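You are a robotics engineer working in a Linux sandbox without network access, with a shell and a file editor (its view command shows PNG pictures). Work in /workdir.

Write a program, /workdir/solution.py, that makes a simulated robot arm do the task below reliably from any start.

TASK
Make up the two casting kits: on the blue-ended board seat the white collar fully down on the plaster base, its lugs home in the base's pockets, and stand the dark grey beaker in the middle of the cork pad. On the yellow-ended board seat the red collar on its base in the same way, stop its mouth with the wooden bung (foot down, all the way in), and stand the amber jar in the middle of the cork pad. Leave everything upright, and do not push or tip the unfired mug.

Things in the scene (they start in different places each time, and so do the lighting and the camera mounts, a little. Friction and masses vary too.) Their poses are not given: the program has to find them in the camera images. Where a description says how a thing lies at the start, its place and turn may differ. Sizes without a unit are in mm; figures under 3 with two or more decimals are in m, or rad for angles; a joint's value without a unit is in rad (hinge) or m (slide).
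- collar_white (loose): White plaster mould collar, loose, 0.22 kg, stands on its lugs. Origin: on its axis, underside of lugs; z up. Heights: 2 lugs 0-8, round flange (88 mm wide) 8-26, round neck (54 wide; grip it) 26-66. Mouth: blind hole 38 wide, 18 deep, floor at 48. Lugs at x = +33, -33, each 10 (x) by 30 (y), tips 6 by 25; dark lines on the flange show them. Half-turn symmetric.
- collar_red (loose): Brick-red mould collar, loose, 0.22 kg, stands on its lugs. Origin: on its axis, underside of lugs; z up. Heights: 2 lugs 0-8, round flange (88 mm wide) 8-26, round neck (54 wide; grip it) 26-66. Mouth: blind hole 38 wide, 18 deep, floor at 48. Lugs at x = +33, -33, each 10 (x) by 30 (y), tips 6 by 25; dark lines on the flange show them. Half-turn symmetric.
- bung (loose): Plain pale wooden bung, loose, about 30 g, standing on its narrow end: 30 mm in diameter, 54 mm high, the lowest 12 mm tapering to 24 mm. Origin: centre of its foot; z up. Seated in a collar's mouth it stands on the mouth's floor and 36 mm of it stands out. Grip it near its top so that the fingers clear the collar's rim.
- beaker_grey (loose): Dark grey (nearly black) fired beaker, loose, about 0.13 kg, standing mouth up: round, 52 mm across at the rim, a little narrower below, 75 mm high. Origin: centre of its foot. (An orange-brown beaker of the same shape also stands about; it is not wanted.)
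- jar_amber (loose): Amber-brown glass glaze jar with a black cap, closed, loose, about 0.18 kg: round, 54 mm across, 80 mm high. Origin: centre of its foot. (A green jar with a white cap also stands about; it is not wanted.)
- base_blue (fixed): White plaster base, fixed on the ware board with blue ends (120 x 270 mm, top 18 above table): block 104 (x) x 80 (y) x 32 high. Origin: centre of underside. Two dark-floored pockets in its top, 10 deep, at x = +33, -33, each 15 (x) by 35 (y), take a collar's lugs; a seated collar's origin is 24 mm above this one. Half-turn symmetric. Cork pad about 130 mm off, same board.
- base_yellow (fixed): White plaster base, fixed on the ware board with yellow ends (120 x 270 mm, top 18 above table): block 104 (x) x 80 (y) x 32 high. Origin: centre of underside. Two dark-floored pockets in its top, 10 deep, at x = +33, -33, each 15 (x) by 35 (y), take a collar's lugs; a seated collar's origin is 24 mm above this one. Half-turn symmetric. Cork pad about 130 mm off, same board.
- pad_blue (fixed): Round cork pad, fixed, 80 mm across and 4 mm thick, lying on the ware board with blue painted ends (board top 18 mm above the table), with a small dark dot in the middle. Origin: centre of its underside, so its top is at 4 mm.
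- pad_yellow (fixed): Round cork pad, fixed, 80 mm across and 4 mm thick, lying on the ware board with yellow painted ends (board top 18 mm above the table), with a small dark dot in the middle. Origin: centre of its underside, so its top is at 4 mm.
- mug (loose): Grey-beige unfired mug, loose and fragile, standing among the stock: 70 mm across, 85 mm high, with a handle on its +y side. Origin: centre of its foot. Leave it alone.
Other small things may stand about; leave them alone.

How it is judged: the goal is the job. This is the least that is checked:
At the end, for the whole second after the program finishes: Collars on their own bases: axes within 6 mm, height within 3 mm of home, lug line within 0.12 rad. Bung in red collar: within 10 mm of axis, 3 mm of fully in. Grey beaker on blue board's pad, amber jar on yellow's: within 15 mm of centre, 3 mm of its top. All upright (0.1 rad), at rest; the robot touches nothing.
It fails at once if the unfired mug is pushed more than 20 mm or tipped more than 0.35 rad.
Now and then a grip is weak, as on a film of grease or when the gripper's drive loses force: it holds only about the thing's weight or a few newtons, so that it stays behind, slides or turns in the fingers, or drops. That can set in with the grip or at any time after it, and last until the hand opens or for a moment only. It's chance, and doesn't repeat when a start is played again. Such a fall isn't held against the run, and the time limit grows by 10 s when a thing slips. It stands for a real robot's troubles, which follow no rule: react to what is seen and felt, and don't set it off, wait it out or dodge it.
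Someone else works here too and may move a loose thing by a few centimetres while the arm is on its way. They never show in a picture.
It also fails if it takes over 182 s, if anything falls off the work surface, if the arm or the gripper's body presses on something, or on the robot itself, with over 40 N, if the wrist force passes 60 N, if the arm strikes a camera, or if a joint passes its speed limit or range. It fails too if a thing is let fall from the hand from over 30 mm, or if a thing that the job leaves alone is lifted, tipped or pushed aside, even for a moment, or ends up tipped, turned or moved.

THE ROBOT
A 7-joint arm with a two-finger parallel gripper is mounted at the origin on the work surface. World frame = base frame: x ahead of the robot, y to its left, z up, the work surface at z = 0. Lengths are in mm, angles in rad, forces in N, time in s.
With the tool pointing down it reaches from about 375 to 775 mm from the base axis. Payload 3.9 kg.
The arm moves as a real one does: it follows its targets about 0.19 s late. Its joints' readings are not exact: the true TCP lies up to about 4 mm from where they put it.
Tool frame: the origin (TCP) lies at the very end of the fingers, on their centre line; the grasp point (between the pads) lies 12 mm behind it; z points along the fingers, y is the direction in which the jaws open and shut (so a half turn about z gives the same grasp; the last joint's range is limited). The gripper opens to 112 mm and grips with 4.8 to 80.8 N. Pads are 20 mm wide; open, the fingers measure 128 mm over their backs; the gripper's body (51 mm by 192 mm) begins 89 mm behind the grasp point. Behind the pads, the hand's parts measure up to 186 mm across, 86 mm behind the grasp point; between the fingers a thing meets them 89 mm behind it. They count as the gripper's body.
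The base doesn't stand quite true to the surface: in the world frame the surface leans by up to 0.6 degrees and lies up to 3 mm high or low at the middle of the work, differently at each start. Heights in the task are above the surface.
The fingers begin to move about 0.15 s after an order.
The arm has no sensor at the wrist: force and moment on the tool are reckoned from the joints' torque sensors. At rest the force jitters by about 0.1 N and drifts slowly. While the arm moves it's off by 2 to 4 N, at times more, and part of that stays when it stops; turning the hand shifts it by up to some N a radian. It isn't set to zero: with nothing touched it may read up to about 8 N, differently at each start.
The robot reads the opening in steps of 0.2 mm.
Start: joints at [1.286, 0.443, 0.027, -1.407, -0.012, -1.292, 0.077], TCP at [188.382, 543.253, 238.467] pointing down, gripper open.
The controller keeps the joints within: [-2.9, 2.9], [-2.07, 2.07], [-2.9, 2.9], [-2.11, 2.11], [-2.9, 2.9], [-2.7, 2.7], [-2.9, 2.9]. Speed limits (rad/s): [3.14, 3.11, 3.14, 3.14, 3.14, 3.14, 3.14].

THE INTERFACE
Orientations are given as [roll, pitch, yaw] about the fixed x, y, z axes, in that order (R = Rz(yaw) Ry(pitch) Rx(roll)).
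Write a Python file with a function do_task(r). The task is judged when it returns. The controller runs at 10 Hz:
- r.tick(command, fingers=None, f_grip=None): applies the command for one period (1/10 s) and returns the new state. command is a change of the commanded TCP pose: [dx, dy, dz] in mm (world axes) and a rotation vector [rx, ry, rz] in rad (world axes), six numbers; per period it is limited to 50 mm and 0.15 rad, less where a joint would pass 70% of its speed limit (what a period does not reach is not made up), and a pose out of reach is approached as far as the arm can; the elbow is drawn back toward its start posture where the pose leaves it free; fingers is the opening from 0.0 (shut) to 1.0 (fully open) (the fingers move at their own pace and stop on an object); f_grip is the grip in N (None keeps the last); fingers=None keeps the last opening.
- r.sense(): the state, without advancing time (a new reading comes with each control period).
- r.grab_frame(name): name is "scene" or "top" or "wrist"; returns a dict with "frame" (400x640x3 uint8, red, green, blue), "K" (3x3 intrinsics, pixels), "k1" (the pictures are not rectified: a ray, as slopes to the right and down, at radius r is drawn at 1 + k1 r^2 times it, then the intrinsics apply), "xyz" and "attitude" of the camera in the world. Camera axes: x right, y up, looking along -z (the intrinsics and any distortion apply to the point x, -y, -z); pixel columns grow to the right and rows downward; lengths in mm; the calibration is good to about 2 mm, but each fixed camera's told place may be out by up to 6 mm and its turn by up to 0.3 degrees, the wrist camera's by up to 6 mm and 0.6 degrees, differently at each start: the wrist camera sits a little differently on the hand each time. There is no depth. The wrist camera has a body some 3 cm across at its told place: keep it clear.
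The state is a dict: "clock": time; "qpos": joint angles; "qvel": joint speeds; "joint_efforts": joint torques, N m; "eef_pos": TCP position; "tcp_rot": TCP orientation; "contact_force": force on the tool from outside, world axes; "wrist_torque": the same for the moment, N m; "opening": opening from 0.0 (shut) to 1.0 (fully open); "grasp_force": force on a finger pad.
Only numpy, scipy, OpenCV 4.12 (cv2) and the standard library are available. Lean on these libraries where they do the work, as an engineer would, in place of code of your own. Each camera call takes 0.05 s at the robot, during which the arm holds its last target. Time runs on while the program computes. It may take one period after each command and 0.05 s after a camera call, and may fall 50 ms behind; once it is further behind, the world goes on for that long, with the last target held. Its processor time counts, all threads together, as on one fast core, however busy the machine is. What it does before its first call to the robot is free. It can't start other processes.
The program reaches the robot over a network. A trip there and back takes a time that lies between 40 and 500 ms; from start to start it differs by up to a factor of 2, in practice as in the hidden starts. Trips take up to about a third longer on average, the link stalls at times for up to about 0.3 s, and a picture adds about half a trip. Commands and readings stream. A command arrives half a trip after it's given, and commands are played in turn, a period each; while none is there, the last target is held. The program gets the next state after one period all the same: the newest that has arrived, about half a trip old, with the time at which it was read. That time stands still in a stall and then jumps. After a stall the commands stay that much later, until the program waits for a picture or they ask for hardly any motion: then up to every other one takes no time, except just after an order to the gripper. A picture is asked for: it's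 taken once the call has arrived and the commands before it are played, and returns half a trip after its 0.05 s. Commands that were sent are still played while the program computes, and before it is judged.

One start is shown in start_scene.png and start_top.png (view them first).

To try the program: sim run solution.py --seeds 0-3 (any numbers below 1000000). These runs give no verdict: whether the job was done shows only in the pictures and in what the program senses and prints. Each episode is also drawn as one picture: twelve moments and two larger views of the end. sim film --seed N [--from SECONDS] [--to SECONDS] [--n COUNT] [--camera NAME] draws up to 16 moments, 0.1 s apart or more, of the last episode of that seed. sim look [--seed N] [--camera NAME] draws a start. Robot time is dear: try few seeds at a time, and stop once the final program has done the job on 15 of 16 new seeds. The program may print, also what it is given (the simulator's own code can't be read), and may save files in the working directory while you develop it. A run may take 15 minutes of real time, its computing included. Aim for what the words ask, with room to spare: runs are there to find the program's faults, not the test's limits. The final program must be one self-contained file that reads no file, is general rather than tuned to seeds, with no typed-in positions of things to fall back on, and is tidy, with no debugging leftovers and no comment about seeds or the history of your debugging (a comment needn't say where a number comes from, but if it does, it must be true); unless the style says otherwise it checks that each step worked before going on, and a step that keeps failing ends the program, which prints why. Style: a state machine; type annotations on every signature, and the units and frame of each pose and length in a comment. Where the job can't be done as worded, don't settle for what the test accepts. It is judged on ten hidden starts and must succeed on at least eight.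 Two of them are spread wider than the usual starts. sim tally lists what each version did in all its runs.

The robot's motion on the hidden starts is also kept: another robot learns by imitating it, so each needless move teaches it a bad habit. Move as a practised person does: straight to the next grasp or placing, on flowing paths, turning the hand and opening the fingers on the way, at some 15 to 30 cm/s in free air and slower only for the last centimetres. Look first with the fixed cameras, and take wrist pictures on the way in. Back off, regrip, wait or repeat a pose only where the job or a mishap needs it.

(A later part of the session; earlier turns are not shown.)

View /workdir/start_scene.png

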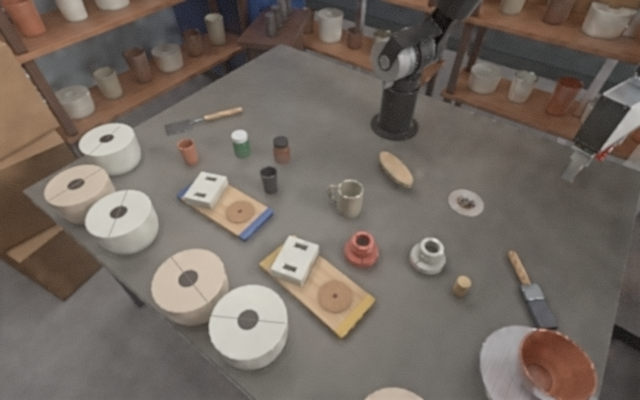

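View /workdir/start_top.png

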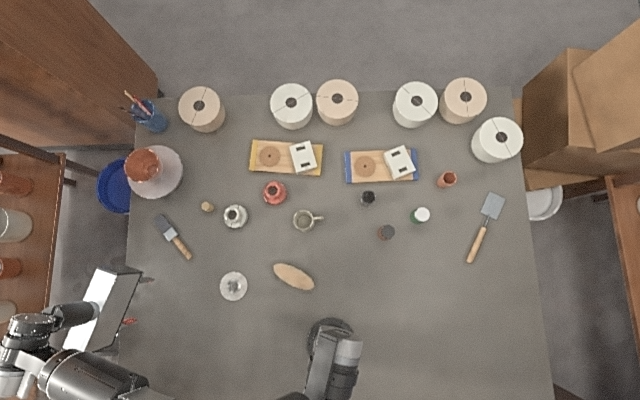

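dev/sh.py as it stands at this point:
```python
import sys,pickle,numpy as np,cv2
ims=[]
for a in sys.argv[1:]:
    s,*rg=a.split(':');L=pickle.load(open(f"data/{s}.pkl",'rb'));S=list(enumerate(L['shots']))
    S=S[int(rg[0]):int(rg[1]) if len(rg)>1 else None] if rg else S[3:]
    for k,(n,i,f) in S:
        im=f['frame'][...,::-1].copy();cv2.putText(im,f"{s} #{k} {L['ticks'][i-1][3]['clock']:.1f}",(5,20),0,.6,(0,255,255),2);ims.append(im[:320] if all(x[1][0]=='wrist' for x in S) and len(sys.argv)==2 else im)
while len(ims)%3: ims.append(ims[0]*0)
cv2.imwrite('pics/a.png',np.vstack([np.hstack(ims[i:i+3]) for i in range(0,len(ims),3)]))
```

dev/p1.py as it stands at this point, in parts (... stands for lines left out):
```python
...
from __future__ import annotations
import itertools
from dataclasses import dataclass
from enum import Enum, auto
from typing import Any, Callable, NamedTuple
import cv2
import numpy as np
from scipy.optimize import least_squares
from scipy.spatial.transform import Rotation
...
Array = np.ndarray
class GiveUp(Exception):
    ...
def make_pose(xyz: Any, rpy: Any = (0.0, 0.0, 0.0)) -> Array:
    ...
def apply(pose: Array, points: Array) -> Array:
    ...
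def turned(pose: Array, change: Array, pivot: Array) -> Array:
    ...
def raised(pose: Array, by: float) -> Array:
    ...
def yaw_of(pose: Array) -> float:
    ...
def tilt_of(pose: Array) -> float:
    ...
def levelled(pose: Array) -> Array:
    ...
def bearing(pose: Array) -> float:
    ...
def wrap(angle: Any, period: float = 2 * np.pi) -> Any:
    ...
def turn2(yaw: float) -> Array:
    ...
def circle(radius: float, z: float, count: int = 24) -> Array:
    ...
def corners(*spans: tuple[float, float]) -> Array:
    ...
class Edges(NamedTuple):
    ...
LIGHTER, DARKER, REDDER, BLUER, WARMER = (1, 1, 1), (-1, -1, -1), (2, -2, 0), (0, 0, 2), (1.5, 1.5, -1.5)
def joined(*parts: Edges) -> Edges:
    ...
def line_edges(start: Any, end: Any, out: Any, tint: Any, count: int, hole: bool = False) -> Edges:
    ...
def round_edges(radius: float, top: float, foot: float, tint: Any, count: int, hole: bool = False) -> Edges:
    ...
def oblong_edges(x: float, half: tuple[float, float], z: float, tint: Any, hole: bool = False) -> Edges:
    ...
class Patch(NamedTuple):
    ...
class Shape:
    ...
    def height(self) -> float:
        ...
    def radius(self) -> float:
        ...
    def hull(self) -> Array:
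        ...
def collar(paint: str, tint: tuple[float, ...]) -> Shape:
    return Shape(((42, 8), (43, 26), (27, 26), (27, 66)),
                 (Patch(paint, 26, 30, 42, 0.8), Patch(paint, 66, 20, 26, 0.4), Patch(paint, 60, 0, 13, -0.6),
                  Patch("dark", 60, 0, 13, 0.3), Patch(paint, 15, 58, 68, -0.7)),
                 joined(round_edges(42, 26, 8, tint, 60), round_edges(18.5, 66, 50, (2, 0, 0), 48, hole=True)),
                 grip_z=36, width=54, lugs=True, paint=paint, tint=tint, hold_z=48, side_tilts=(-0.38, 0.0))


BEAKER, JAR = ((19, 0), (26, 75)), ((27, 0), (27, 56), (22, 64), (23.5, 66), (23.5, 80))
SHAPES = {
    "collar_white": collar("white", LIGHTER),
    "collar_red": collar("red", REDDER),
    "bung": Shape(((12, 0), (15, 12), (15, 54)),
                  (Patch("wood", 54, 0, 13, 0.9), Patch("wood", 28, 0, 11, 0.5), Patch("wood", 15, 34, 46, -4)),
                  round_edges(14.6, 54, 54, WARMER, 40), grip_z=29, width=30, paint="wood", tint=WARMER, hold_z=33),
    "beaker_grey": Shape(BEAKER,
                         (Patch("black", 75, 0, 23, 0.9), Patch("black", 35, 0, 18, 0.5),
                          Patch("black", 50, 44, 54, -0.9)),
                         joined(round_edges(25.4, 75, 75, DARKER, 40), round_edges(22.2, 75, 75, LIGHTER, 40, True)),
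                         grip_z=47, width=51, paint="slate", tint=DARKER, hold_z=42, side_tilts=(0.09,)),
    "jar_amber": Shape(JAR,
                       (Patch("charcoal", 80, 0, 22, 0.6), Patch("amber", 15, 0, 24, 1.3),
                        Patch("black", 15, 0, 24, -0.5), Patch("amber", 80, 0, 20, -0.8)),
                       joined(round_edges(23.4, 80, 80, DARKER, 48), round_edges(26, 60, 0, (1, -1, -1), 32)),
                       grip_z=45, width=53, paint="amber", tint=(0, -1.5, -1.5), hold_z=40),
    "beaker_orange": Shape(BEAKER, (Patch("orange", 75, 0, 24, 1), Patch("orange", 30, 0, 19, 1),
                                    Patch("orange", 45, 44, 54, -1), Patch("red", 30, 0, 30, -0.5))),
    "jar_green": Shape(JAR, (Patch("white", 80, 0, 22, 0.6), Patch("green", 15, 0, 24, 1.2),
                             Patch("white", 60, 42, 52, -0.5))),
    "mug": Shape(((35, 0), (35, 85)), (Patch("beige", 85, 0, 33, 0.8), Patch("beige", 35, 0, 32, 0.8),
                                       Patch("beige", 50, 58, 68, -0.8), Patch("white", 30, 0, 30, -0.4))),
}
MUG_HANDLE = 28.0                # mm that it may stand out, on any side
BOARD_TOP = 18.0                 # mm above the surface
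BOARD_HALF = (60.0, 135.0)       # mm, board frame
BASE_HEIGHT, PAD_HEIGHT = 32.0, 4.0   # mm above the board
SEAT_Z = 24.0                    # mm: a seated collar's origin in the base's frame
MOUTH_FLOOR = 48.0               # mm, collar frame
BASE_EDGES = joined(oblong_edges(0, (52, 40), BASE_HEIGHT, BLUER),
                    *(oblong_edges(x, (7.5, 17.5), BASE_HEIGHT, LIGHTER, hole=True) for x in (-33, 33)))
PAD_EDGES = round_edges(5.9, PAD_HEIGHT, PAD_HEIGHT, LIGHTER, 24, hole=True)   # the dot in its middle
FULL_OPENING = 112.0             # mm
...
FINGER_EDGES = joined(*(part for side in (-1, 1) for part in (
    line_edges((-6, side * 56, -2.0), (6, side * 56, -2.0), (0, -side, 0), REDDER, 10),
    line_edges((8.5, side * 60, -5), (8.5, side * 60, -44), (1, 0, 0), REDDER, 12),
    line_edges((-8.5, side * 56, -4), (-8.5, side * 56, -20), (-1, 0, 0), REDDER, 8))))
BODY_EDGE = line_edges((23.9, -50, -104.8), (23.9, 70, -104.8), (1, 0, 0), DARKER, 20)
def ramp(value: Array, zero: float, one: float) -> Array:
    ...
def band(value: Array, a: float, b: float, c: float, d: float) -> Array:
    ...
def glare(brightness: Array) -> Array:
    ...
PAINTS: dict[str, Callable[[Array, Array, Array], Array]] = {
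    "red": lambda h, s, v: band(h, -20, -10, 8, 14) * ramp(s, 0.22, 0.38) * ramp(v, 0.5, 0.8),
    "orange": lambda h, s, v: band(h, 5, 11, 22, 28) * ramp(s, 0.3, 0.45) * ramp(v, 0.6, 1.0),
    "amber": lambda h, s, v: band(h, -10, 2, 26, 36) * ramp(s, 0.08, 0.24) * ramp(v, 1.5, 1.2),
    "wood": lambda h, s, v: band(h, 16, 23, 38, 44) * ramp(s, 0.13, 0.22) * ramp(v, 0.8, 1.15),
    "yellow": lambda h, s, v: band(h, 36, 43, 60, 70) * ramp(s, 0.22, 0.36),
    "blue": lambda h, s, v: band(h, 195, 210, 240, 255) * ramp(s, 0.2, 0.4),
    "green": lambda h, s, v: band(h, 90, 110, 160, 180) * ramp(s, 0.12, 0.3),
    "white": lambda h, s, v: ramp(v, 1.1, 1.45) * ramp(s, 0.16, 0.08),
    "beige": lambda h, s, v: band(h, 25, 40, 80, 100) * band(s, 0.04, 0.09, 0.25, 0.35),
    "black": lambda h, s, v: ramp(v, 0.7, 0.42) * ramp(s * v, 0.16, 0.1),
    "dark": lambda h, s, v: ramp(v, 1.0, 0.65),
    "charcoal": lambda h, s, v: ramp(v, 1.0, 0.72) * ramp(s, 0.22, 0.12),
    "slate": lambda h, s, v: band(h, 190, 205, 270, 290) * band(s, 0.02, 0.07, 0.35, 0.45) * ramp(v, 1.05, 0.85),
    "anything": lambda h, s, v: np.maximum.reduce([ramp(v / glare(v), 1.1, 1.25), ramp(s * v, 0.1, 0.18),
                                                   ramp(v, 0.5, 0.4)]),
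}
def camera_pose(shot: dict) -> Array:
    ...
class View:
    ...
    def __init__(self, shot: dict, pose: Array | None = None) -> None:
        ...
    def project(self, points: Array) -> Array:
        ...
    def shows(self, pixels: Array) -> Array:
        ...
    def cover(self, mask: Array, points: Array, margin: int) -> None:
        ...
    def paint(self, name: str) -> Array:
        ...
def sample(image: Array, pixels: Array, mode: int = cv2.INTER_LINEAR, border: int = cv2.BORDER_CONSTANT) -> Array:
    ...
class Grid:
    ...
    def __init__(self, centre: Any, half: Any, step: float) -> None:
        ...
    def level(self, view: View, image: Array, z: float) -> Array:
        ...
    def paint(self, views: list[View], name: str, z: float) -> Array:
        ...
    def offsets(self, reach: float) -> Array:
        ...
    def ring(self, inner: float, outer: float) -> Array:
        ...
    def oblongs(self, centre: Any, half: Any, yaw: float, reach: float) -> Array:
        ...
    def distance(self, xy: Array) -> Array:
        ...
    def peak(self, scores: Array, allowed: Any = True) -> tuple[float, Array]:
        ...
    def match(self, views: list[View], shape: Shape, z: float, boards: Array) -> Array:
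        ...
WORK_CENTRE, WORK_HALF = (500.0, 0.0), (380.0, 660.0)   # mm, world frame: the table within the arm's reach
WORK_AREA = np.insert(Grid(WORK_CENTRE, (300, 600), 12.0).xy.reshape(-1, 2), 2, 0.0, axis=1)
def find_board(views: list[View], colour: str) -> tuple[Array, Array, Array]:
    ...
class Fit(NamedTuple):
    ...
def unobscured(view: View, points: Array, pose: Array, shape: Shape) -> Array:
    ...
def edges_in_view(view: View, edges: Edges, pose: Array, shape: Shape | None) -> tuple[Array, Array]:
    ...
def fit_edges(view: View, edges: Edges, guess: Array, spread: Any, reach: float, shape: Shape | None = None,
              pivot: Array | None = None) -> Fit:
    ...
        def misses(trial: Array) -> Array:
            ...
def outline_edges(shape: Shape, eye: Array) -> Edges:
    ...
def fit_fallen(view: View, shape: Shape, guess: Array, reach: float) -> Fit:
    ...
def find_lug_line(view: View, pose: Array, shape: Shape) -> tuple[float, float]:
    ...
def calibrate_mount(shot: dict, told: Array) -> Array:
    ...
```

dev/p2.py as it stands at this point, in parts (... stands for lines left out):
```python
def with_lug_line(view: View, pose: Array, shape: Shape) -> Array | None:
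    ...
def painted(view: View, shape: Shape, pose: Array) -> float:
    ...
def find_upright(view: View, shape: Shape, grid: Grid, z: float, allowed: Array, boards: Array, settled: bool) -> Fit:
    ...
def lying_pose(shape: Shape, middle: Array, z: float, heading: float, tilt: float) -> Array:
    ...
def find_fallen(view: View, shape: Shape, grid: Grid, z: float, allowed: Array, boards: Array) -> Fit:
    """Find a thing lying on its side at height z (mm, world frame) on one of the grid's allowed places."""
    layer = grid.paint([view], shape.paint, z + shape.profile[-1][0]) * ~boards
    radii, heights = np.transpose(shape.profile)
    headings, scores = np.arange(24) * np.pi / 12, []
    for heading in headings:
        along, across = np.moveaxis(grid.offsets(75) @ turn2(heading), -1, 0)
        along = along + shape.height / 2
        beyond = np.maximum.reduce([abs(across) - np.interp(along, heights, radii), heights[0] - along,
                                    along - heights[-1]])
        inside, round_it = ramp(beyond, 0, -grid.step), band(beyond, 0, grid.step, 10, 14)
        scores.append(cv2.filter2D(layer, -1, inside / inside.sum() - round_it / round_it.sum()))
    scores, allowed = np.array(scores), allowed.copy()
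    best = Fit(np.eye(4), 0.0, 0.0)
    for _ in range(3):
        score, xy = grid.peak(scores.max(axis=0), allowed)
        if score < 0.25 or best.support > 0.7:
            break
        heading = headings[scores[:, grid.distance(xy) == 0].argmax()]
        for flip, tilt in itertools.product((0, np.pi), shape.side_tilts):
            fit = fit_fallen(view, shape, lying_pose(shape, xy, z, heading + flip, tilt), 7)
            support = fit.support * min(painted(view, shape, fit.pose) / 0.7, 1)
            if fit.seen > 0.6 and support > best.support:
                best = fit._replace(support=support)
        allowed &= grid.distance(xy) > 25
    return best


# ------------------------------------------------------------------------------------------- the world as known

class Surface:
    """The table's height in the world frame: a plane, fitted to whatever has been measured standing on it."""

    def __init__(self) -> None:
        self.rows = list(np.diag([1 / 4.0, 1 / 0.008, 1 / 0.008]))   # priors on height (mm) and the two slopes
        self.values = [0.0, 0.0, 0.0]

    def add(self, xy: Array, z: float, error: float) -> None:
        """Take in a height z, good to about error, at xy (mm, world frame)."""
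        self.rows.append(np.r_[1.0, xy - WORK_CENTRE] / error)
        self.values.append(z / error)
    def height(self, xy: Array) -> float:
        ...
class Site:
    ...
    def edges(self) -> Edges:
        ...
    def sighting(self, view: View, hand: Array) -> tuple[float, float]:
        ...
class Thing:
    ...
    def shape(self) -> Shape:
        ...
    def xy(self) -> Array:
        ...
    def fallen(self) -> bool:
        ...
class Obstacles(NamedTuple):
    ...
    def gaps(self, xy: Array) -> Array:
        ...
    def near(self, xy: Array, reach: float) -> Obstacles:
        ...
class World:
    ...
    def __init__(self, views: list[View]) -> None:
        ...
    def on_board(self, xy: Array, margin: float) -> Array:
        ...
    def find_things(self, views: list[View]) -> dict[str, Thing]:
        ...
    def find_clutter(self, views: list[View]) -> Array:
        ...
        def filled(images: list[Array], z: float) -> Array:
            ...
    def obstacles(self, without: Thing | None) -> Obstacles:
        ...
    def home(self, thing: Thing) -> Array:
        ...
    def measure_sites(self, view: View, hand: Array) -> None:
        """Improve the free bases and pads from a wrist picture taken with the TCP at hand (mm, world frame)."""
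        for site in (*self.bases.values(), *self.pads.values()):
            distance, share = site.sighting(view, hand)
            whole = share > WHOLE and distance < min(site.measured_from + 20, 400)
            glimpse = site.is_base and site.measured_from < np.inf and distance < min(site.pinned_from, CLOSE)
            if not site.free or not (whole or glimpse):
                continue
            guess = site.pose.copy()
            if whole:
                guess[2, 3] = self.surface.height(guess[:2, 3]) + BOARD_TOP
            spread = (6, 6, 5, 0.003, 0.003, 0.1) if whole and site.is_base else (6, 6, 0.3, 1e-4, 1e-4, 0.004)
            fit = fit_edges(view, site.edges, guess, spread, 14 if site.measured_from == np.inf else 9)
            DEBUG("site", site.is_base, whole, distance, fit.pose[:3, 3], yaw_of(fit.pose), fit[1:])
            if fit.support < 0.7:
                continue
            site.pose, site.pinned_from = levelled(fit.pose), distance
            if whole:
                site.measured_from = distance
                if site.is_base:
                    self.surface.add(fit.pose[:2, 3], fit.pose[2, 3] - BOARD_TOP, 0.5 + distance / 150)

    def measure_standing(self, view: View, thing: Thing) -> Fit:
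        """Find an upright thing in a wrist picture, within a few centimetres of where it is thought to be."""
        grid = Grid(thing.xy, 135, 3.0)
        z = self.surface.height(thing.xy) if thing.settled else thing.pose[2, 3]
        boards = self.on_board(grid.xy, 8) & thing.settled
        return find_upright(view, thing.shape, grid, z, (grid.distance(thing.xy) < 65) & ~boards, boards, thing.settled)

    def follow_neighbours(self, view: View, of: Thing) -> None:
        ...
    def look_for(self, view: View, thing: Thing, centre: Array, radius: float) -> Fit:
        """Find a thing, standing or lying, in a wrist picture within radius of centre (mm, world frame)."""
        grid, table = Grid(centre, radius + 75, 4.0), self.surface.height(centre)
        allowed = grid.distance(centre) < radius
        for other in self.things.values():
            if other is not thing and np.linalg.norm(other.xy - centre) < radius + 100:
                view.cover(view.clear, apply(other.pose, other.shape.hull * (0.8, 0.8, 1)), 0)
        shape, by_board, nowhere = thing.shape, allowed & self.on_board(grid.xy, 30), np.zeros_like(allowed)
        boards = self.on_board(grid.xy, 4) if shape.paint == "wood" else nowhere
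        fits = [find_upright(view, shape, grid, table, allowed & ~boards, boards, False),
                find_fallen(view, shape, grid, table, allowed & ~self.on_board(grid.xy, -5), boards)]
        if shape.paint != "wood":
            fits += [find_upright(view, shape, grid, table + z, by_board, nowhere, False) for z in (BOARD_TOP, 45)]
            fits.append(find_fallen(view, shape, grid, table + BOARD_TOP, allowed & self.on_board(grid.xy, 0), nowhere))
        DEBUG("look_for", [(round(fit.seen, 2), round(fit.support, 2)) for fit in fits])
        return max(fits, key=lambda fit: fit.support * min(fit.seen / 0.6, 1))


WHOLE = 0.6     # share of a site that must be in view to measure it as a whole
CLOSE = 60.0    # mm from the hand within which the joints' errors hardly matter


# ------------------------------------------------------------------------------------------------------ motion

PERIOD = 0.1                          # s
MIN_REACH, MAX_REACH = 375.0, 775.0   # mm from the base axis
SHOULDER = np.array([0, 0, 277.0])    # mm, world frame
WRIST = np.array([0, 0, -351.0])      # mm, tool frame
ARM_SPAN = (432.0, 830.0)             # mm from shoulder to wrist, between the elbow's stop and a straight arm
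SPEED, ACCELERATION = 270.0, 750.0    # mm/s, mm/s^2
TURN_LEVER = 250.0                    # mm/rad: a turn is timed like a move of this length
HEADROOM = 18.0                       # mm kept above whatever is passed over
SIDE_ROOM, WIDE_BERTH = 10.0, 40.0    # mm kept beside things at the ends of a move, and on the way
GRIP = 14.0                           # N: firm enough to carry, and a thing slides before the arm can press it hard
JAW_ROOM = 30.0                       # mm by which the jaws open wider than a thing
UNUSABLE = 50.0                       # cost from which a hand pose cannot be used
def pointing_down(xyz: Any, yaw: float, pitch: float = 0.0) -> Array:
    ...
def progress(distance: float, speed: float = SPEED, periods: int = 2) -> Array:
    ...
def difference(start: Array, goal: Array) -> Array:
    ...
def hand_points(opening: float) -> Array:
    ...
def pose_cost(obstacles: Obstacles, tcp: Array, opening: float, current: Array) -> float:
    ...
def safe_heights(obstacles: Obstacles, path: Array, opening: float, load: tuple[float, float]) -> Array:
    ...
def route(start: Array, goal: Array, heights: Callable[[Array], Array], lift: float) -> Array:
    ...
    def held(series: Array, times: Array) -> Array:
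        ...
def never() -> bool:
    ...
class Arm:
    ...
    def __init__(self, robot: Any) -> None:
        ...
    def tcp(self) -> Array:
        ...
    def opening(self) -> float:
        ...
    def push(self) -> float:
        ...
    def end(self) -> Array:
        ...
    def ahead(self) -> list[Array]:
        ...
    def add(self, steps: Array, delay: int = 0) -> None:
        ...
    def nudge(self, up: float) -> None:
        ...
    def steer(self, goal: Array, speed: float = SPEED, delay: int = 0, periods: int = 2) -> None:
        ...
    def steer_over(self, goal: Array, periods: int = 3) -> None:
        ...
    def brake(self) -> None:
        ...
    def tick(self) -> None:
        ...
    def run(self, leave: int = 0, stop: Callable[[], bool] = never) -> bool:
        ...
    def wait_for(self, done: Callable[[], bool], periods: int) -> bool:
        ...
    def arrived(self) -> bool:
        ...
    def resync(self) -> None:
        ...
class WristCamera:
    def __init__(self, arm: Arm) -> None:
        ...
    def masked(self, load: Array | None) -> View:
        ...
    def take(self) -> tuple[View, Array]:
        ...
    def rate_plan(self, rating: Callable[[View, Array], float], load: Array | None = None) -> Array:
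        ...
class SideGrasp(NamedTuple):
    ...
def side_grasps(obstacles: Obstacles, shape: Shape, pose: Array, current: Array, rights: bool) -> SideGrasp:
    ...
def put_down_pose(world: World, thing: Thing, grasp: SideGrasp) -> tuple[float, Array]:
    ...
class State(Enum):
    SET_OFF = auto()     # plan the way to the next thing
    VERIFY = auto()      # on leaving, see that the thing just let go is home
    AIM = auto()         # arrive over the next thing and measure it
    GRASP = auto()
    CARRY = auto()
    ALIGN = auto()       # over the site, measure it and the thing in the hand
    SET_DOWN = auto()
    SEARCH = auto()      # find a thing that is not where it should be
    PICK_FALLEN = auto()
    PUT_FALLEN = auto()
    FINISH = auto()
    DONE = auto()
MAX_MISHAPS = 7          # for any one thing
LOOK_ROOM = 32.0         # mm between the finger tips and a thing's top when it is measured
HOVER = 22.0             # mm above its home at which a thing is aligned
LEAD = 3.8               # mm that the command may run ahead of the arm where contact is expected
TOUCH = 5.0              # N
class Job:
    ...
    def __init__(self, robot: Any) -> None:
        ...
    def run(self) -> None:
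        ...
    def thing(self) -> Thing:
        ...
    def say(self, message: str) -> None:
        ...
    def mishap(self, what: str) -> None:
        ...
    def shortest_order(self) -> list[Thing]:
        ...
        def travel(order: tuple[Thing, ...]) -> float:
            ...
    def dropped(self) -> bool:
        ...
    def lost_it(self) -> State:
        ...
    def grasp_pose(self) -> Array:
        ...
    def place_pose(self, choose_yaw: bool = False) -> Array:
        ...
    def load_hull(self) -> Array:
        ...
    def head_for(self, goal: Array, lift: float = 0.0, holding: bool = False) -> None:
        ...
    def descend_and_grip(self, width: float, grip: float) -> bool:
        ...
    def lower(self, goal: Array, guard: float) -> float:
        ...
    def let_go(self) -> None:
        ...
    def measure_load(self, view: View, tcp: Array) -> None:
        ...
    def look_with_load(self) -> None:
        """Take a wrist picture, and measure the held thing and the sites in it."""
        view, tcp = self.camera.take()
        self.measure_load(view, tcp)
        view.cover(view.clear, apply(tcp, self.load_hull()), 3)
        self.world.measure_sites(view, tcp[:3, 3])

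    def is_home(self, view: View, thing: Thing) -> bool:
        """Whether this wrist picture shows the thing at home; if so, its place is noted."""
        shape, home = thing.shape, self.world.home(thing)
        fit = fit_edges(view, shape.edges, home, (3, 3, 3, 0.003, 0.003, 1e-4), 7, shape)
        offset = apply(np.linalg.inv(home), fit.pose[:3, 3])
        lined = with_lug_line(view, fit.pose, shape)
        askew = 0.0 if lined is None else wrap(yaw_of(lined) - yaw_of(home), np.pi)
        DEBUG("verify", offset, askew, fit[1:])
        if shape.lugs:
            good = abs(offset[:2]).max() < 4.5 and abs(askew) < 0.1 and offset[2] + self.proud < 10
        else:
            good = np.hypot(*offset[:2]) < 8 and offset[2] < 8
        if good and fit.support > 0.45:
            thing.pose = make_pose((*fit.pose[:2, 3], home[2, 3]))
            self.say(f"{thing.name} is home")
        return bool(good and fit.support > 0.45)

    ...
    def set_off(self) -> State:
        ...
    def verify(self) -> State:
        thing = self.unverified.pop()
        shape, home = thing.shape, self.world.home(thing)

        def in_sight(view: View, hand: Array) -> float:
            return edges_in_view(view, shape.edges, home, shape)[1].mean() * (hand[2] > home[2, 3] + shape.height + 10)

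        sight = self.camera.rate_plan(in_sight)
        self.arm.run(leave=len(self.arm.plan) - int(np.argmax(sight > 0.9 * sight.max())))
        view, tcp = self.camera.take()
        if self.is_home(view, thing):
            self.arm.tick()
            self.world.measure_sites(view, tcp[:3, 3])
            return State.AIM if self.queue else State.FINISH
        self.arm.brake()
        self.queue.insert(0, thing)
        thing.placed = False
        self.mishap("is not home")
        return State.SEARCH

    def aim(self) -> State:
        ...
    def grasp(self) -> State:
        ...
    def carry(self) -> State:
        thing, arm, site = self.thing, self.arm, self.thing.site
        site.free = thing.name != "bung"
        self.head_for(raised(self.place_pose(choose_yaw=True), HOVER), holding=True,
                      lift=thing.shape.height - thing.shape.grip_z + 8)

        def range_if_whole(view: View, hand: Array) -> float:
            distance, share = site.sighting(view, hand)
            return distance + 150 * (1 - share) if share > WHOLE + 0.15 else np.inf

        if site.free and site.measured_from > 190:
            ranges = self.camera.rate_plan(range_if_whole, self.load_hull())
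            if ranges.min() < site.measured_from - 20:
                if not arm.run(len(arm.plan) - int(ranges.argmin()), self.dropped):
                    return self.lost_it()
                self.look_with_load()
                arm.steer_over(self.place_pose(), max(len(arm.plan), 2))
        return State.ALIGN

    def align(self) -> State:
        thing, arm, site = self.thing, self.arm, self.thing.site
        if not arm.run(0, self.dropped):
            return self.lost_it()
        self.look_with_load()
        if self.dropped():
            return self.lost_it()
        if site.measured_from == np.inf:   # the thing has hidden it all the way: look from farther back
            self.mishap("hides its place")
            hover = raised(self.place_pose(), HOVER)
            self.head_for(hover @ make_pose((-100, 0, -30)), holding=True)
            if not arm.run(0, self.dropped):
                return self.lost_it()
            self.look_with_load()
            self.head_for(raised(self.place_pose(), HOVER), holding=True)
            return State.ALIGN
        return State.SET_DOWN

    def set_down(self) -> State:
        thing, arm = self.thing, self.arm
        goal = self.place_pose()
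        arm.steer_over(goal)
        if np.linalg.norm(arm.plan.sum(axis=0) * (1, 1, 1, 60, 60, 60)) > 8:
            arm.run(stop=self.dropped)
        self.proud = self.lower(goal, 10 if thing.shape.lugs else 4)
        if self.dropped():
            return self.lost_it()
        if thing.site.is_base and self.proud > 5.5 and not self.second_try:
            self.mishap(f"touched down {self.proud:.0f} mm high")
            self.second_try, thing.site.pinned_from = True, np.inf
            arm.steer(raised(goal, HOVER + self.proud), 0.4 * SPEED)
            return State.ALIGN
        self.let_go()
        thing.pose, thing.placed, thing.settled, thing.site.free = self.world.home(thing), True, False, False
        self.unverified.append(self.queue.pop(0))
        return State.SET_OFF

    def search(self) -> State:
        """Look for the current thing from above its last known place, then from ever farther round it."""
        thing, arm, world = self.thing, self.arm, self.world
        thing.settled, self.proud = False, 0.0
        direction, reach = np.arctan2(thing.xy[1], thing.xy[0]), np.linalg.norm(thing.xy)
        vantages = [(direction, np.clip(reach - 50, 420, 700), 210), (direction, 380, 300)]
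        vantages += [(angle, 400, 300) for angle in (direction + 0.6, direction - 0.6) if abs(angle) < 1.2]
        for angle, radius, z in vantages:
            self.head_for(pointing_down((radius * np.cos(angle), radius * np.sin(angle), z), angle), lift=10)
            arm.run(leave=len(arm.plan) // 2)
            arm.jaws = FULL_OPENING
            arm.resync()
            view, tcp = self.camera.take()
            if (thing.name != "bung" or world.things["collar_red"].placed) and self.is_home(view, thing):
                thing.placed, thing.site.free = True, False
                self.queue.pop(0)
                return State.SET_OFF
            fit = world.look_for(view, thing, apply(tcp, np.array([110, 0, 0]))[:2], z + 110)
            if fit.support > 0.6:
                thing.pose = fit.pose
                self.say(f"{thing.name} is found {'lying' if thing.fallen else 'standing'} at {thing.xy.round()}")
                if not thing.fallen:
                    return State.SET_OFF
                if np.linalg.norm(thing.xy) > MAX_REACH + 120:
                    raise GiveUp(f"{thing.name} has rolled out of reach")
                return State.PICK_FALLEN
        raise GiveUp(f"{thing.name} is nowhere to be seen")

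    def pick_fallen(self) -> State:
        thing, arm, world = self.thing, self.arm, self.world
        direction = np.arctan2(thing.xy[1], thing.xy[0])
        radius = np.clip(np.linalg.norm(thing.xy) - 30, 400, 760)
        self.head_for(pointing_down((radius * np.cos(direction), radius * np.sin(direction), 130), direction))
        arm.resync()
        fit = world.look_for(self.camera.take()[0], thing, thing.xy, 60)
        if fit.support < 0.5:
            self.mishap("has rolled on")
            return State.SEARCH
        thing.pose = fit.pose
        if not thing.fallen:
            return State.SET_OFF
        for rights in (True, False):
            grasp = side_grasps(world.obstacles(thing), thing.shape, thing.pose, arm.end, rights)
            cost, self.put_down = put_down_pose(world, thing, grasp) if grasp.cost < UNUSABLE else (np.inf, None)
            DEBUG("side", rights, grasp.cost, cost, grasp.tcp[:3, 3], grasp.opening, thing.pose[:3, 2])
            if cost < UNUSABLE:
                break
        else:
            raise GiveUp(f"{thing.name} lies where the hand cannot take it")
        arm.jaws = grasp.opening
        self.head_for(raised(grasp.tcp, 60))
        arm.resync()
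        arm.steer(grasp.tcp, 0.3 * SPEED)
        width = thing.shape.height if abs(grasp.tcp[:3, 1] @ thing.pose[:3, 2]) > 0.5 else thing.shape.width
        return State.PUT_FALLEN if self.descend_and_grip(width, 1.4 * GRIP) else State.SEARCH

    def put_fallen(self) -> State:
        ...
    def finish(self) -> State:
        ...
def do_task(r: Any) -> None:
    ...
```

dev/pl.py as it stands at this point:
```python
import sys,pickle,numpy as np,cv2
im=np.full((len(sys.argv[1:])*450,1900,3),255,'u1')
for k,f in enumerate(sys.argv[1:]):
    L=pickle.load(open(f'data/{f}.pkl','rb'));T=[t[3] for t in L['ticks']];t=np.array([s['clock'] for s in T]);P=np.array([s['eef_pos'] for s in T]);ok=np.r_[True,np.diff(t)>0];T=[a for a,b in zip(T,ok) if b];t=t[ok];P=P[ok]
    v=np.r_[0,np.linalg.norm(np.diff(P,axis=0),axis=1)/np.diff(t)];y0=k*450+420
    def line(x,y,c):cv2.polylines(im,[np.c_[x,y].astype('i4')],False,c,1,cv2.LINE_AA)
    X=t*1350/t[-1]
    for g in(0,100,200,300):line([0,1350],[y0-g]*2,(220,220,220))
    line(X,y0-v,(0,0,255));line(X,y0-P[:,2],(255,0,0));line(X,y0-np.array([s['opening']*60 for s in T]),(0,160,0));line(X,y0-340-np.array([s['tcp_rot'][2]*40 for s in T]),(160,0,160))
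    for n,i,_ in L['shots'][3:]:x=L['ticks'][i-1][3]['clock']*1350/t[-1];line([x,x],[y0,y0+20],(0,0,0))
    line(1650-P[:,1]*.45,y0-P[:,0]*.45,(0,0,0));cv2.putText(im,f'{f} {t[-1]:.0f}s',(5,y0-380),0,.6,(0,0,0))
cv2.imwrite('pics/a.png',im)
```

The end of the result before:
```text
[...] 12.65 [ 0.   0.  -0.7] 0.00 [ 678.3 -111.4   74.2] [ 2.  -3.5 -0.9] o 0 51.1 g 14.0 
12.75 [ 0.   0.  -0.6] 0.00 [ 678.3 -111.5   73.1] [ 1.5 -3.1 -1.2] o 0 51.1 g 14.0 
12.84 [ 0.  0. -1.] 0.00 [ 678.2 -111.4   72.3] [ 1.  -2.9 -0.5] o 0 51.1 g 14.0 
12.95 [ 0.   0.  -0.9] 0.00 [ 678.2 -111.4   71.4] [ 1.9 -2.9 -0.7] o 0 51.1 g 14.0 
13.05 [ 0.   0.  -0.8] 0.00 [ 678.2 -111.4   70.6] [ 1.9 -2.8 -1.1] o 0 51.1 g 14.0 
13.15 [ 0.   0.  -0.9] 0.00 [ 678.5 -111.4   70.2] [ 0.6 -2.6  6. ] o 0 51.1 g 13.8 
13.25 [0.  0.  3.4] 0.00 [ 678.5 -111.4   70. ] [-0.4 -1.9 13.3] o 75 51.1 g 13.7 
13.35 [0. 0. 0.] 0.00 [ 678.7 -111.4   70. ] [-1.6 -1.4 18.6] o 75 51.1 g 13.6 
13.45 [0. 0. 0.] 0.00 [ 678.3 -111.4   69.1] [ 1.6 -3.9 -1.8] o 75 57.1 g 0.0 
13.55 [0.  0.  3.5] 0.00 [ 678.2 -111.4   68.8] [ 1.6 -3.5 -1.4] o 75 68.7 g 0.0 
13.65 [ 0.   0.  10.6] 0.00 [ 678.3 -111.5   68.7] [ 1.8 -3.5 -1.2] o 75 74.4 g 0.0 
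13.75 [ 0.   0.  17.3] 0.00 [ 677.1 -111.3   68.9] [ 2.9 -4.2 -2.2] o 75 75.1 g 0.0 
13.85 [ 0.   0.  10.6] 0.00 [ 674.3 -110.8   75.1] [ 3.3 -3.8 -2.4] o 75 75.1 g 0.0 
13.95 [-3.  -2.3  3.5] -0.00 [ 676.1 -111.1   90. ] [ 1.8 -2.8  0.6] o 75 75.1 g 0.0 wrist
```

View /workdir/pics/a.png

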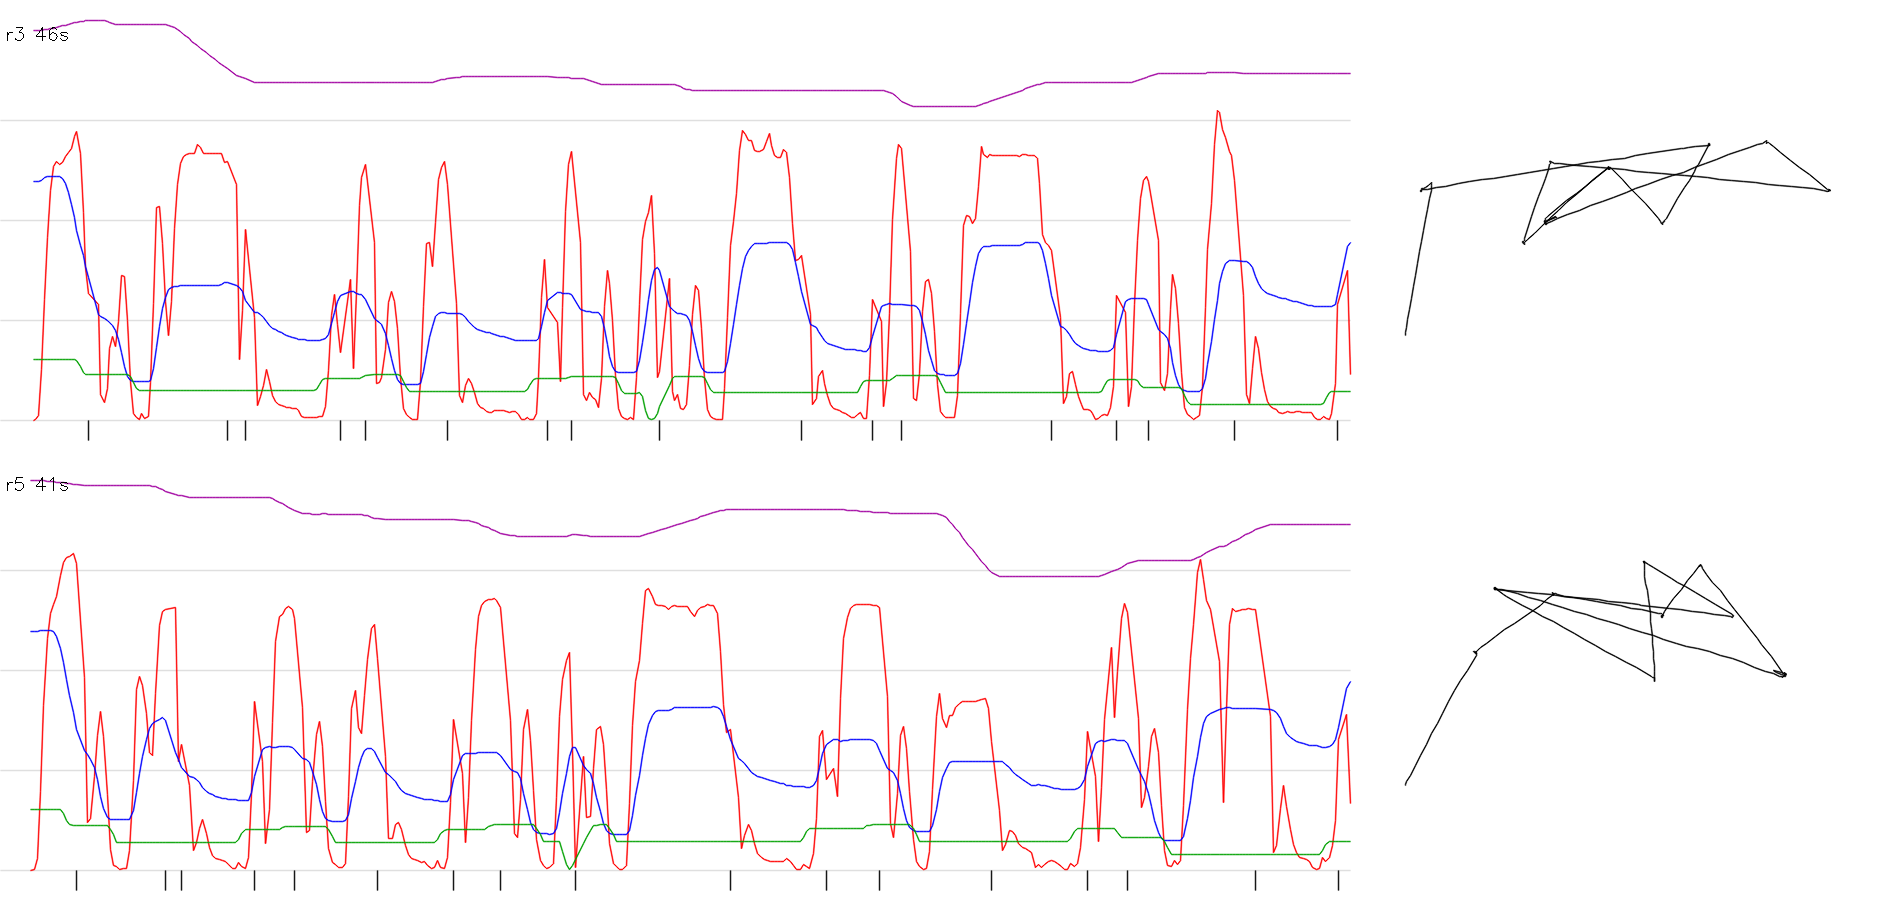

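```bash
cd /workdir && cp dev/p1.py dev/p1.bak && cp dev/p2.py dev/p2.bak && cat > /tmp/ed.py <<'EOF'
def sub(f, a, b):
    s = open(f).read(); assert s.count(a) == 1, (s.count(a), a); open(f, 'w').write(s.replace(a, b))
EOF
cat > /tmp/e1.py <<'EOF'
import sys; sys.path.insert(0,'/tmp')
from ed import sub
p1,p2='dev/p1.py','dev/p2.py'
sub(p1,"joined(round_edges(25.4, 75, 75, DARKER, 40), round_edges(22.2, 75, 75, LIGHTER, 40, True)),","round_edges(22.05, 75, 75, LIGHTER, 48, hole=True),")
sub(p2,'''WHOLE = 0.6     # share of a site that must be in view to measure it as a whole
CLOSE = 60.0    # mm from the hand within which the joints' errors hardly matter


''','')
sub(p2,'''the world as known

''','''the world as known

WHOLE = 0.6     # share of a site that must be in view to measure it as a whole
CLOSE = 60.0    # mm from the hand within which the joints' errors hardly matter


''')
s=open(p2).read()
a=s.index("            glimpse = site.is_base and"); b=s.index("    def measure_standing")
s=s[:a]+'''            glimpse = site.is_base and distance < min(site.pinned_from, CLOSE)   # its corners, round a held collar
            if not site.free or not (whole or glimpse):
                continue
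            first, guess = site.pinned_from == np.inf, site.pose.copy()
            if whole or first:
                guess[2, 3] = self.surface.height(guess[:2, 3]) + BOARD_TOP
            afresh = site.is_base and (whole or first)
            spread = (6, 6, 4, 0.002, 0.002, 0.08) if afresh else (6, 6, 0.3, 1e-4, 1e-4, 0.004)
            fit = fit_edges(view, site.edges, guess, spread, 18 if first else 9)
            DEBUG("site", site.is_base, whole, distance, fit.pose[:3, 3], yaw_of(fit.pose), fit[1:])
            if fit.support < 0.7:
                continue
            site.pose, site.pinned_from = levelled(fit.pose), distance
            if whole:
                site.measured_from = distance
            if afresh:
                self.surface.add(fit.pose[:2, 3], fit.pose[2, 3] - BOARD_TOP, 0.5 + distance / 150 if whole else 1.5)

'''+s[b:]
open(p2,'w').write(s)
sub(p2,"if site.free and site.measured_from > 190:","if not site.is_base and site.measured_from > 190:")
sub(p2,"if site.measured_from == np.inf:   # the thing","if site.pinned_from == np.inf:   # the thing")
sub(p2,"self.second_try, thing.site.pinned_from = True, np.inf","self.second_try, thing.site.pinned_from = True, CLOSE")
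sub(p2,'''    def is_home(self, view: View, thing: Thing) -> bool:
        """Whether this wrist picture shows the thing at home; if so, its place is noted."""''','''    def is_home(self, view: View, thing: Thing, least_support: float) -> bool:
        """Whether this wrist picture shows the thing at home; if so, its place is noted."""''')
sub(p2,'''        if good and fit.support > 0.45:
            thing.pose''','''        good = bool(good and offset[2] > -7 and fit.support > least_support)
        if good:
            thing.pose''')
sub(p2,"        return bool(good and fit.support > 0.45)","        return good")
sub(p2,"        if self.is_home(view, thing):","        if self.is_home(view, thing, 0.45):")
sub(p2,"and self.is_home(view, thing):","and self.is_home(view, thing, 0.65):")
sub(p2,"lying_pose(shape, xy, z, heading + flip, tilt), 7)","lying_pose(shape, xy, z, heading + flip, tilt), 10)")
sub(p2,'''        fit = world.look_for(self.camera.take()[0], thing, thing.xy, 60)
''','''        view = self.camera.take()[0]
        fit = fit_fallen(view, thing.shape, thing.pose, 12)
        DEBUG("refit", fit.pose[:3, 3], fit.pose[:3, 2], fit[1:])
        if fit.support < 0.55:
            fit = world.look_for(view, thing, thing.xy, 60)
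''')
sub(p2,'''        return max(fits, key=lambda fit: fit.support * min(fit.seen / 0.6, 1))''','''        fits = [fit for fit in fits if fit.seen > 0.5 and apply(fit.pose, shape.hull)[:, 2].min() > table - 8]
        return max(fits, key=lambda fit: fit.support, default=Fit(thing.pose, 0.0, 0.0))''')
EOF
python3 /tmp/e1.py; cat dev/p1.py dev/p2.py dev/tail.py > dev/full.py; python3 dev/sh.py d12:3 ; python3 - <<'EOF'
import pickle
for f in ('d12','d13','d14','d15'):
    L=pickle.load(open(f'data/{f}.pkl','rb'))
    print(f,[(k,s[1]) for k,s in enumerate(L['shots'])])
    for i,a in L['notes']:
        if a[0] in('look_for','side','aim','verify'):print('  ',i,*a)
EOF
```

```text
d12 [(0, 0), (1, 0), (2, 0), (3, 15), (4, 36), (5, 43), (6, 72), (7, 79), (8, 104), (9, 117), (10, 131), (11, 156), (12, 160), (13, 172), (14, 187), (15, 203), (16, 328), (17, 337), (18, 348), (19, 358), (20, 369), (21, 379), (22, 390), (23, 401), (24, 412), (25, 422), (26, 433)]
   15 aim collar_red [468. 388.   0.] [460.61566238 390.27198386   1.08877774] (0.8518518518518519, 0.967391304347826) 0.0013679305252239202
   72 verify [ 0.24907585 -0.89125323  0.22176402] -0.014513400296812584 (0.8518518518518519, 0.9891304347826086)
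   79 aim bung [540. 244.   0.] [534.38923013 244.8726817    2.8346169 ] (1.0, 0.95) 0.00016546126417123618
   117 verify [ 1.17760005  1.19279421 -9.63496628] -1.6053052220854624e-09 (1.0, 0.575)
   131 aim collar_white [428.   4.   0.] [426.27326872   3.3106097    2.37473511] (0.7777777777777778, 0.9880952380952381) 0.006750719679957173
   172 verify [-7.89173598  1.99332566 -0.91063297] 0.0 (1.0, 0.2222222222222222)
   172 look_for [(0.93, 0.29), (0.74, 0.12), (1.0, 0.28), (1.0, 0.3), (1.0, 0.53)]
   187 verify [0. 0. 0.] 0.0 (0.0, 0.0)
   187 look_for [(1.0, 0.29), (1.0, 0.66), (0.88, 0.24), (0.85, 0.24), (0.0, 0.0)]
   203 look_for [(0.85, 0.26), (1.0, 0.69), (0.0, 0.0), (0.0, 0.0), (0.0, 0.0)]
   203 side True 86.18954144341781 inf [397.06813019   9.12319599  24.47832529] 78 [ 0.09054954  0.94231862 -0.32223656]
   203 side False 2.8133153319902475 3.232158925503757 [397.45647659  13.16458625  21.99066794] 78 [ 0.09054954  0.94231862 -0.32223656]
   328 look_for [(0.9, 0.3), (1.0, 0.29), (0.0, 0.0), (0.0, 0.0), (0.0, 0.0)]
   337 verify [0. 0. 0.] 0.0 (0.0, 0.0)
   337 look_for [(0.86, 0.25), (1.0, 0.8), (0.0, 0.0), (0.0, 0.0), (0.62, 0.27)]
   348 look_for [(0.88, 0.31), (1.0, 0.34), (0.0, 0.0), (0.0, 0.0), (0.0, 0.0)]
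   358 verify [0. 0. 0.] 0.0 (0.0, 0.0)
   358 look_for [(1.0, 0.25), (1.0, 0.83), (0.0, 0.0), (0.0, 0.0), (0.62, 0.33)]
   369 look_for [(0.88, 0.27), (1.0, 0.33), (0.0, 0.0), (0.0, 0.0), (0.0, 0.0)]
   379 verify [0. 0. 0.] 0.0 (0.0, 0.0)
   379 look_for [(0.88, 0.28), (1.0, 0.64), (0.0, 0.0), (0.0, 0.0), (0.68, 0.17)]
   390 look_for [(0.85, 0.21), (1.0, 0.28), (0.0, 0.0), (0.0, 0.0), (0.0, 0.0)]
   401 verify [0. 0. 0.] 0.0 (0.0, 0.0)
   401 look_for [(0.88, 0.28), (1.0, 0.86), (0.0, 0.0), (0.0, 0.0), (0.72, 0.16)]
   412 look_for [(0.88, 0.31), (1.0, 0.33), (0.0, 0.0), (0.0, 0.0), (0.0, 0.0)]
   422 verify [0. 0. 0.] 0.0 (0.0, 0.0)
   422 look_for [(0.96, 0.26), (1.0, 0.83), (0.0, 0.0), (0.0, 0.0), (0.62, 0.32)]
   433 look_for [(0.87, 0.23), (1.0, 0.37), (0.0, 0.0), (0.0, 0.0), (0.0, 0.0)]
d13 [(0, 0), (1, 0), (2, 0), (3, 15), (4, 63), (5, 76), (6, 91), (7, 117)]
   15 aim beaker_grey [488. 380.   0.] [484.78437419 382.03640905   2.17276023] (0.8875, 0.8028169014084507) 0.00011560227415867434
   63 verify [ 3.1873278   1.76917286 -1.63473578] 3.1507059183866204e-09 (1.0, 0.1625)
   63 look_for [(1.0, 0.54), (0.9, 0.14), (0.0, 0.0), (0.0, 0.0), (0.0, 0.0)]
   76 verify [4.23880761 0.03200132 3.20088716] -2.2009001288125773e-09 (1.0, 0.3)
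   76 look_for [(1.0, 0.42), (0.87, 0.44), (0.0, 0.0), (0.0, 0.0), (0.0, 0.0)]
   91 verify [0. 0. 0.] 0.0 (0.0, 0.0)
   91 look_for [(1.0, 0.56), (1.0, 0.06), (0.0, 0.0), (0.0, 0.0), (0.0, 0.0)]
   117 verify [-5.88283846 -1.48832472 -1.83906694] -1.8098604837035737e-09 (0.675, 0.14814814814814814)
   117 look_for [(0.66, 0.32), (0.0, 0.0), (0.0, 0.0), (0.0, 0.0), (0.0, 0.0)]
d14 [(0, 0), (1, 0), (2, 0), (3, 17), (4, 52), (5, 60), (6, 67), (7, 98), (8, 111), (9, 141), (10, 168), (11, 178), (12, 227), (13, 242), (14, 252), (15, 397), (16, 408), (17, 422), (18, 437), (19, 458), (20, 468), (21, 481), (22, 497), (23, 507), (24, 522), (25, 545), (26, 555), (27, 567), (28, 582), (29, 592), (30, 607), (31, 630)]
   17 aim collar_white [504. 328.   0.] [503.43721544 327.71602656  -0.5195711 ] (0.8703703703703703, 0.9893617021276596) 0.004630274918007389
   98 verify [ 0.32122444 -0.21522495 -0.19351938] 0.014568938175028467 (0.9166666666666666, 0.8686868686868687)
   111 aim beaker_grey [ 456. -200.    0.] [ 455.48819732 -203.78208434    2.04924451] (1.0, 0.95) 0.0003559404579543004
   168 verify [0.09954153 0.14438591 1.43696324] -4.758060612175541e-09 (1.0, 0.925)
   178 aim jar_amber [ 448. -432.    0.] [ 449.89956746 -439.30977466    1.16721579] (0.775, 0.7741935483870968) 0.0025357407594595077
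   242 verify [2.92754756 2.7571394  1.30992523] -7.838196758314098e-11 (0.775, 0.20967741935483872)
   242 look_for [(0.78, 0.32), (0.0, 0.0), (0.78, 0.31), (0.76, 0.36), (1.0, 0.94)]
   252 look_for [(0.78, 0.13), (1.0, 0.11), (0.79, 0.13), (0.78, 0.21), (1.0, 0.53)]
   252 side True 0.9277119644669962 1.0715809181031424 [649.8771123  216.98337846  37.65535528] 77 [-0.05173131 -0.99835767 -0.02461383]
   397 aim jar_amber [550.         200.           0.68805434] [538.52611063 178.64852233   0.88894113] (0.8, 0.09375) 0.00023165379462912876
   408 verify [-2.40657305 -3.53960896 -0.63402839] -2.5669644188042184e-09 (0.4125, 0.24242424242424243)
   408 look_for [(0.29, 0.61), (0.74, 0.43), (0.0, 0.0), (0.0, 0.0), (0.0, 0.0)]
   422 verify [0. 0. 0.] 0.0 (0.0, 0.0)
   422 look_for [(0.4, 0.56), (1.0, 0.26), (0.82, 0.26), (0.0, 0.0), (0.0, 0.0)]
   437 verify [-1.26031454  1.24652199 -1.30617749] 6.244804673372073e-11 (0.1875, 0.0)
   437 look_for [(0.81, 0.23), (1.0, 0.71), (0.46, 0.38), (0.55, 0.18), (0.0, 0.0)]
   458 look_for [(0.8, 0.11), (1.0, 0.34), (0.0, 0.0), (0.0, 0.0), (0.0, 0.0)]
   468 verify [-1.91652348  1.33903762  0.59247213] -3.1310365411485463e-09 (0.5, 0.175)
   468 look_for [(0.6, 0.69), (0.62, 0.5), (0.0, 0.0), (0.42, 0.24), (0.0, 0.0)]
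   481 aim jar_amber [389.50904979 207.88343779 -35.33792699] [358.88364239 214.76593686 -35.29913536] (0.825, 0.13636363636363635) 0.001600567416045035
   497 verify [0. 0. 0.] 0.0 (0.0, 0.0)
   497 look_for [(0.59, 0.47), (0.68, 0.34), (0.3, 0.17), (0.0, 0.0), (0.0, 0.0)]
   507 verify [0. 0. 0.] 0.0 (0.0, 0.0)
   507 look_for [(0.5, 0.53), (0.69, 0.33), (0.84, 0.3), (0.0, 0.0), (0.0, 0.0)]
   522 verify [0. 0. 0.] 0.0 (0.0, 0.0)
   522 look_for [(0.69, 0.33), (0.81, 0.74), (0.0, 0.0), (0.0, 0.0), (0.0, 0.0)]
   545 look_for [(0.79, 0.19), (1.0, 0.23), (0.0, 0.0), (0.0, 0.0), (0.0, 0.0)]
   555 verify [-1.53583046  1.18367248  0.64156865] -1.0261423932789171e-08 (0.525, 0.19047619047619047)
   555 look_for [(0.57, 0.72), (0.6, 0.57), (0.0, 0.0), (0.46, 0.19), (0.0, 0.0)]
   567 aim jar_amber [393.41901379 207.34803883 -27.34426587] [383.62586903 209.18820122 -29.60135784] (0.8, 0.125) 0.0015240137347545457
   582 verify [0. 0. 0.] 0.0 (0.0, 0.0)
   582 look_for [(0.6, 0.46), (1.0, 0.38), (0.34, 0.07), (0.0, 0.0), (0.0, 0.0)]
   592 verify [0. 0. 0.] 0.0 (0.0, 0.0)
   592 look_for [(0.49, 0.44), (0.62, 0.34), (0.84, 0.28), (0.0, 0.0), (0.0, 0.0)]
   607 verify [0. 0. 0.] 0.0 (0.0, 0.0)
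   607 look_for [(0.69, 0.36), (0.82, 0.68), (0.0, 0.0), (0.0, 0.0), (0.0, 0.0)]
   630 look_for [(0.79, 0.25), (1.0, 0.25), (0.0, 0.0), (0.0, 0.0), (0.0, 0.0)]
d15 [(0, 0), (1, 0), (2, 0), (3, 16), (4, 52), (5, 64), (6, 200), (7, 225), (8, 245), (9, 257), (10, 280), (11, 284), (12, 313), (13, 324), (14, 351), (15, 359), (16, 369), (17, 375), (18, 396), (19, 423), (20, 435), (21, 437), (22, 476), (23, 504), (24, 515), (25, 550), (26, 575)]
   16 aim beaker_grey [456. 328.   0.] [455.54171451 325.11179555  -1.67802629] (0.8125, 0.6923076923076923) 0.00017196094860480712
   52 verify [ 4.66377829 -4.53692859 -2.92490212] 2.3721770547879828e-08 (1.0, 0.25)
   52 look_for [(0.94, 0.21), (0.97, 0.85), (0.0, 0.0), (0.0, 0.0), (0.0, 0.0)]
   64 look_for [(1.0, 0.49), (1.0, 0.85), (0.0, 0.0), (0.0, 0.0), (0.0, 0.0)]
   64 side True 0.9007911021293712 0.6195767467229997 [436.25286834 339.10382648  13.99254111] 75 [-0.86971805  0.49281332  0.02693617]
   200 aim beaker_grey [445.         340.          -1.33769958] [446.91706265 340.73151845   2.77811874] (1.0, 0.9375) 0.00022091163595711904
   245 verify [-0.10183626  0.98167461  3.27699631] -2.069307614149807e-09 (1.0, 0.9375)
   257 aim collar_red [468.  24.   0.] [467.16686133  18.17622318  -0.611185  ] (0.75, 0.9382716049382716) 0.0009550867122858404
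   313 verify [-0.62821606 -0.58381943 -0.42764817] -0.0015735489883683673 (0.8611111111111112, 1.0)
   324 aim jar_amber [ 572. -368.    0.] [ 576.08592074 -375.2311162    -2.99686691] (0.675, 0.8333333333333334) 0.001491000801844054
   359 verify [ 1.34849546 -3.60858864  0.29277266] -7.64183671897456e-09 (0.775, 0.20967741935483872)
   369 verify [-2.29393436  5.27163574  2.69928584] 1.1785593168056607e-08 (0.7625, 0.2786885245901639)
   369 look_for [(0.6, 0.06), (0.82, 0.23), (0.6, 1.0), (0.6, 1.0), (0.72, 0.38)]
   375 aim jar_amber [ 658.72852766 -262.98529417   25.53069972] [ 658.76519391 -264.3585234    12.88349941] (0.775, 0.7741935483870968) 0.0036234464326740487
   423 verify [0.27979092 1.00078764 0.24439498] 7.030104772765e-06 (0.7875, 0.9365079365079365)
   435 aim collar_white [ 408. -368.    0.] [ 404.56316397 -378.27746704   -4.91027578] (0.6851851851851852, 0.918918918918919) 0.0009019334672628419
   437 aim collar_white [ 404.56316397 -378.27746704   -4.91027578] [ 406.60570086 -377.94402646   -3.67495851] (0.8611111111111112, 1.0) 0.0054468791887534685
   504 verify [ 0.33425568 -0.31102496 -0.29285341] 0.0035873282171765553 (0.8240740740740741, 0.8314606741573034)
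   515 aim bung [488. 196.   0.] [482.17482081 193.28805176  -0.7436439 ] (1.0, 1.0) 0.00017840522159602638
   575 verify [ 0.40980528 -0.51288408  3.88105646] 6.301085875293211e-09 (1.0, 0.8)
```

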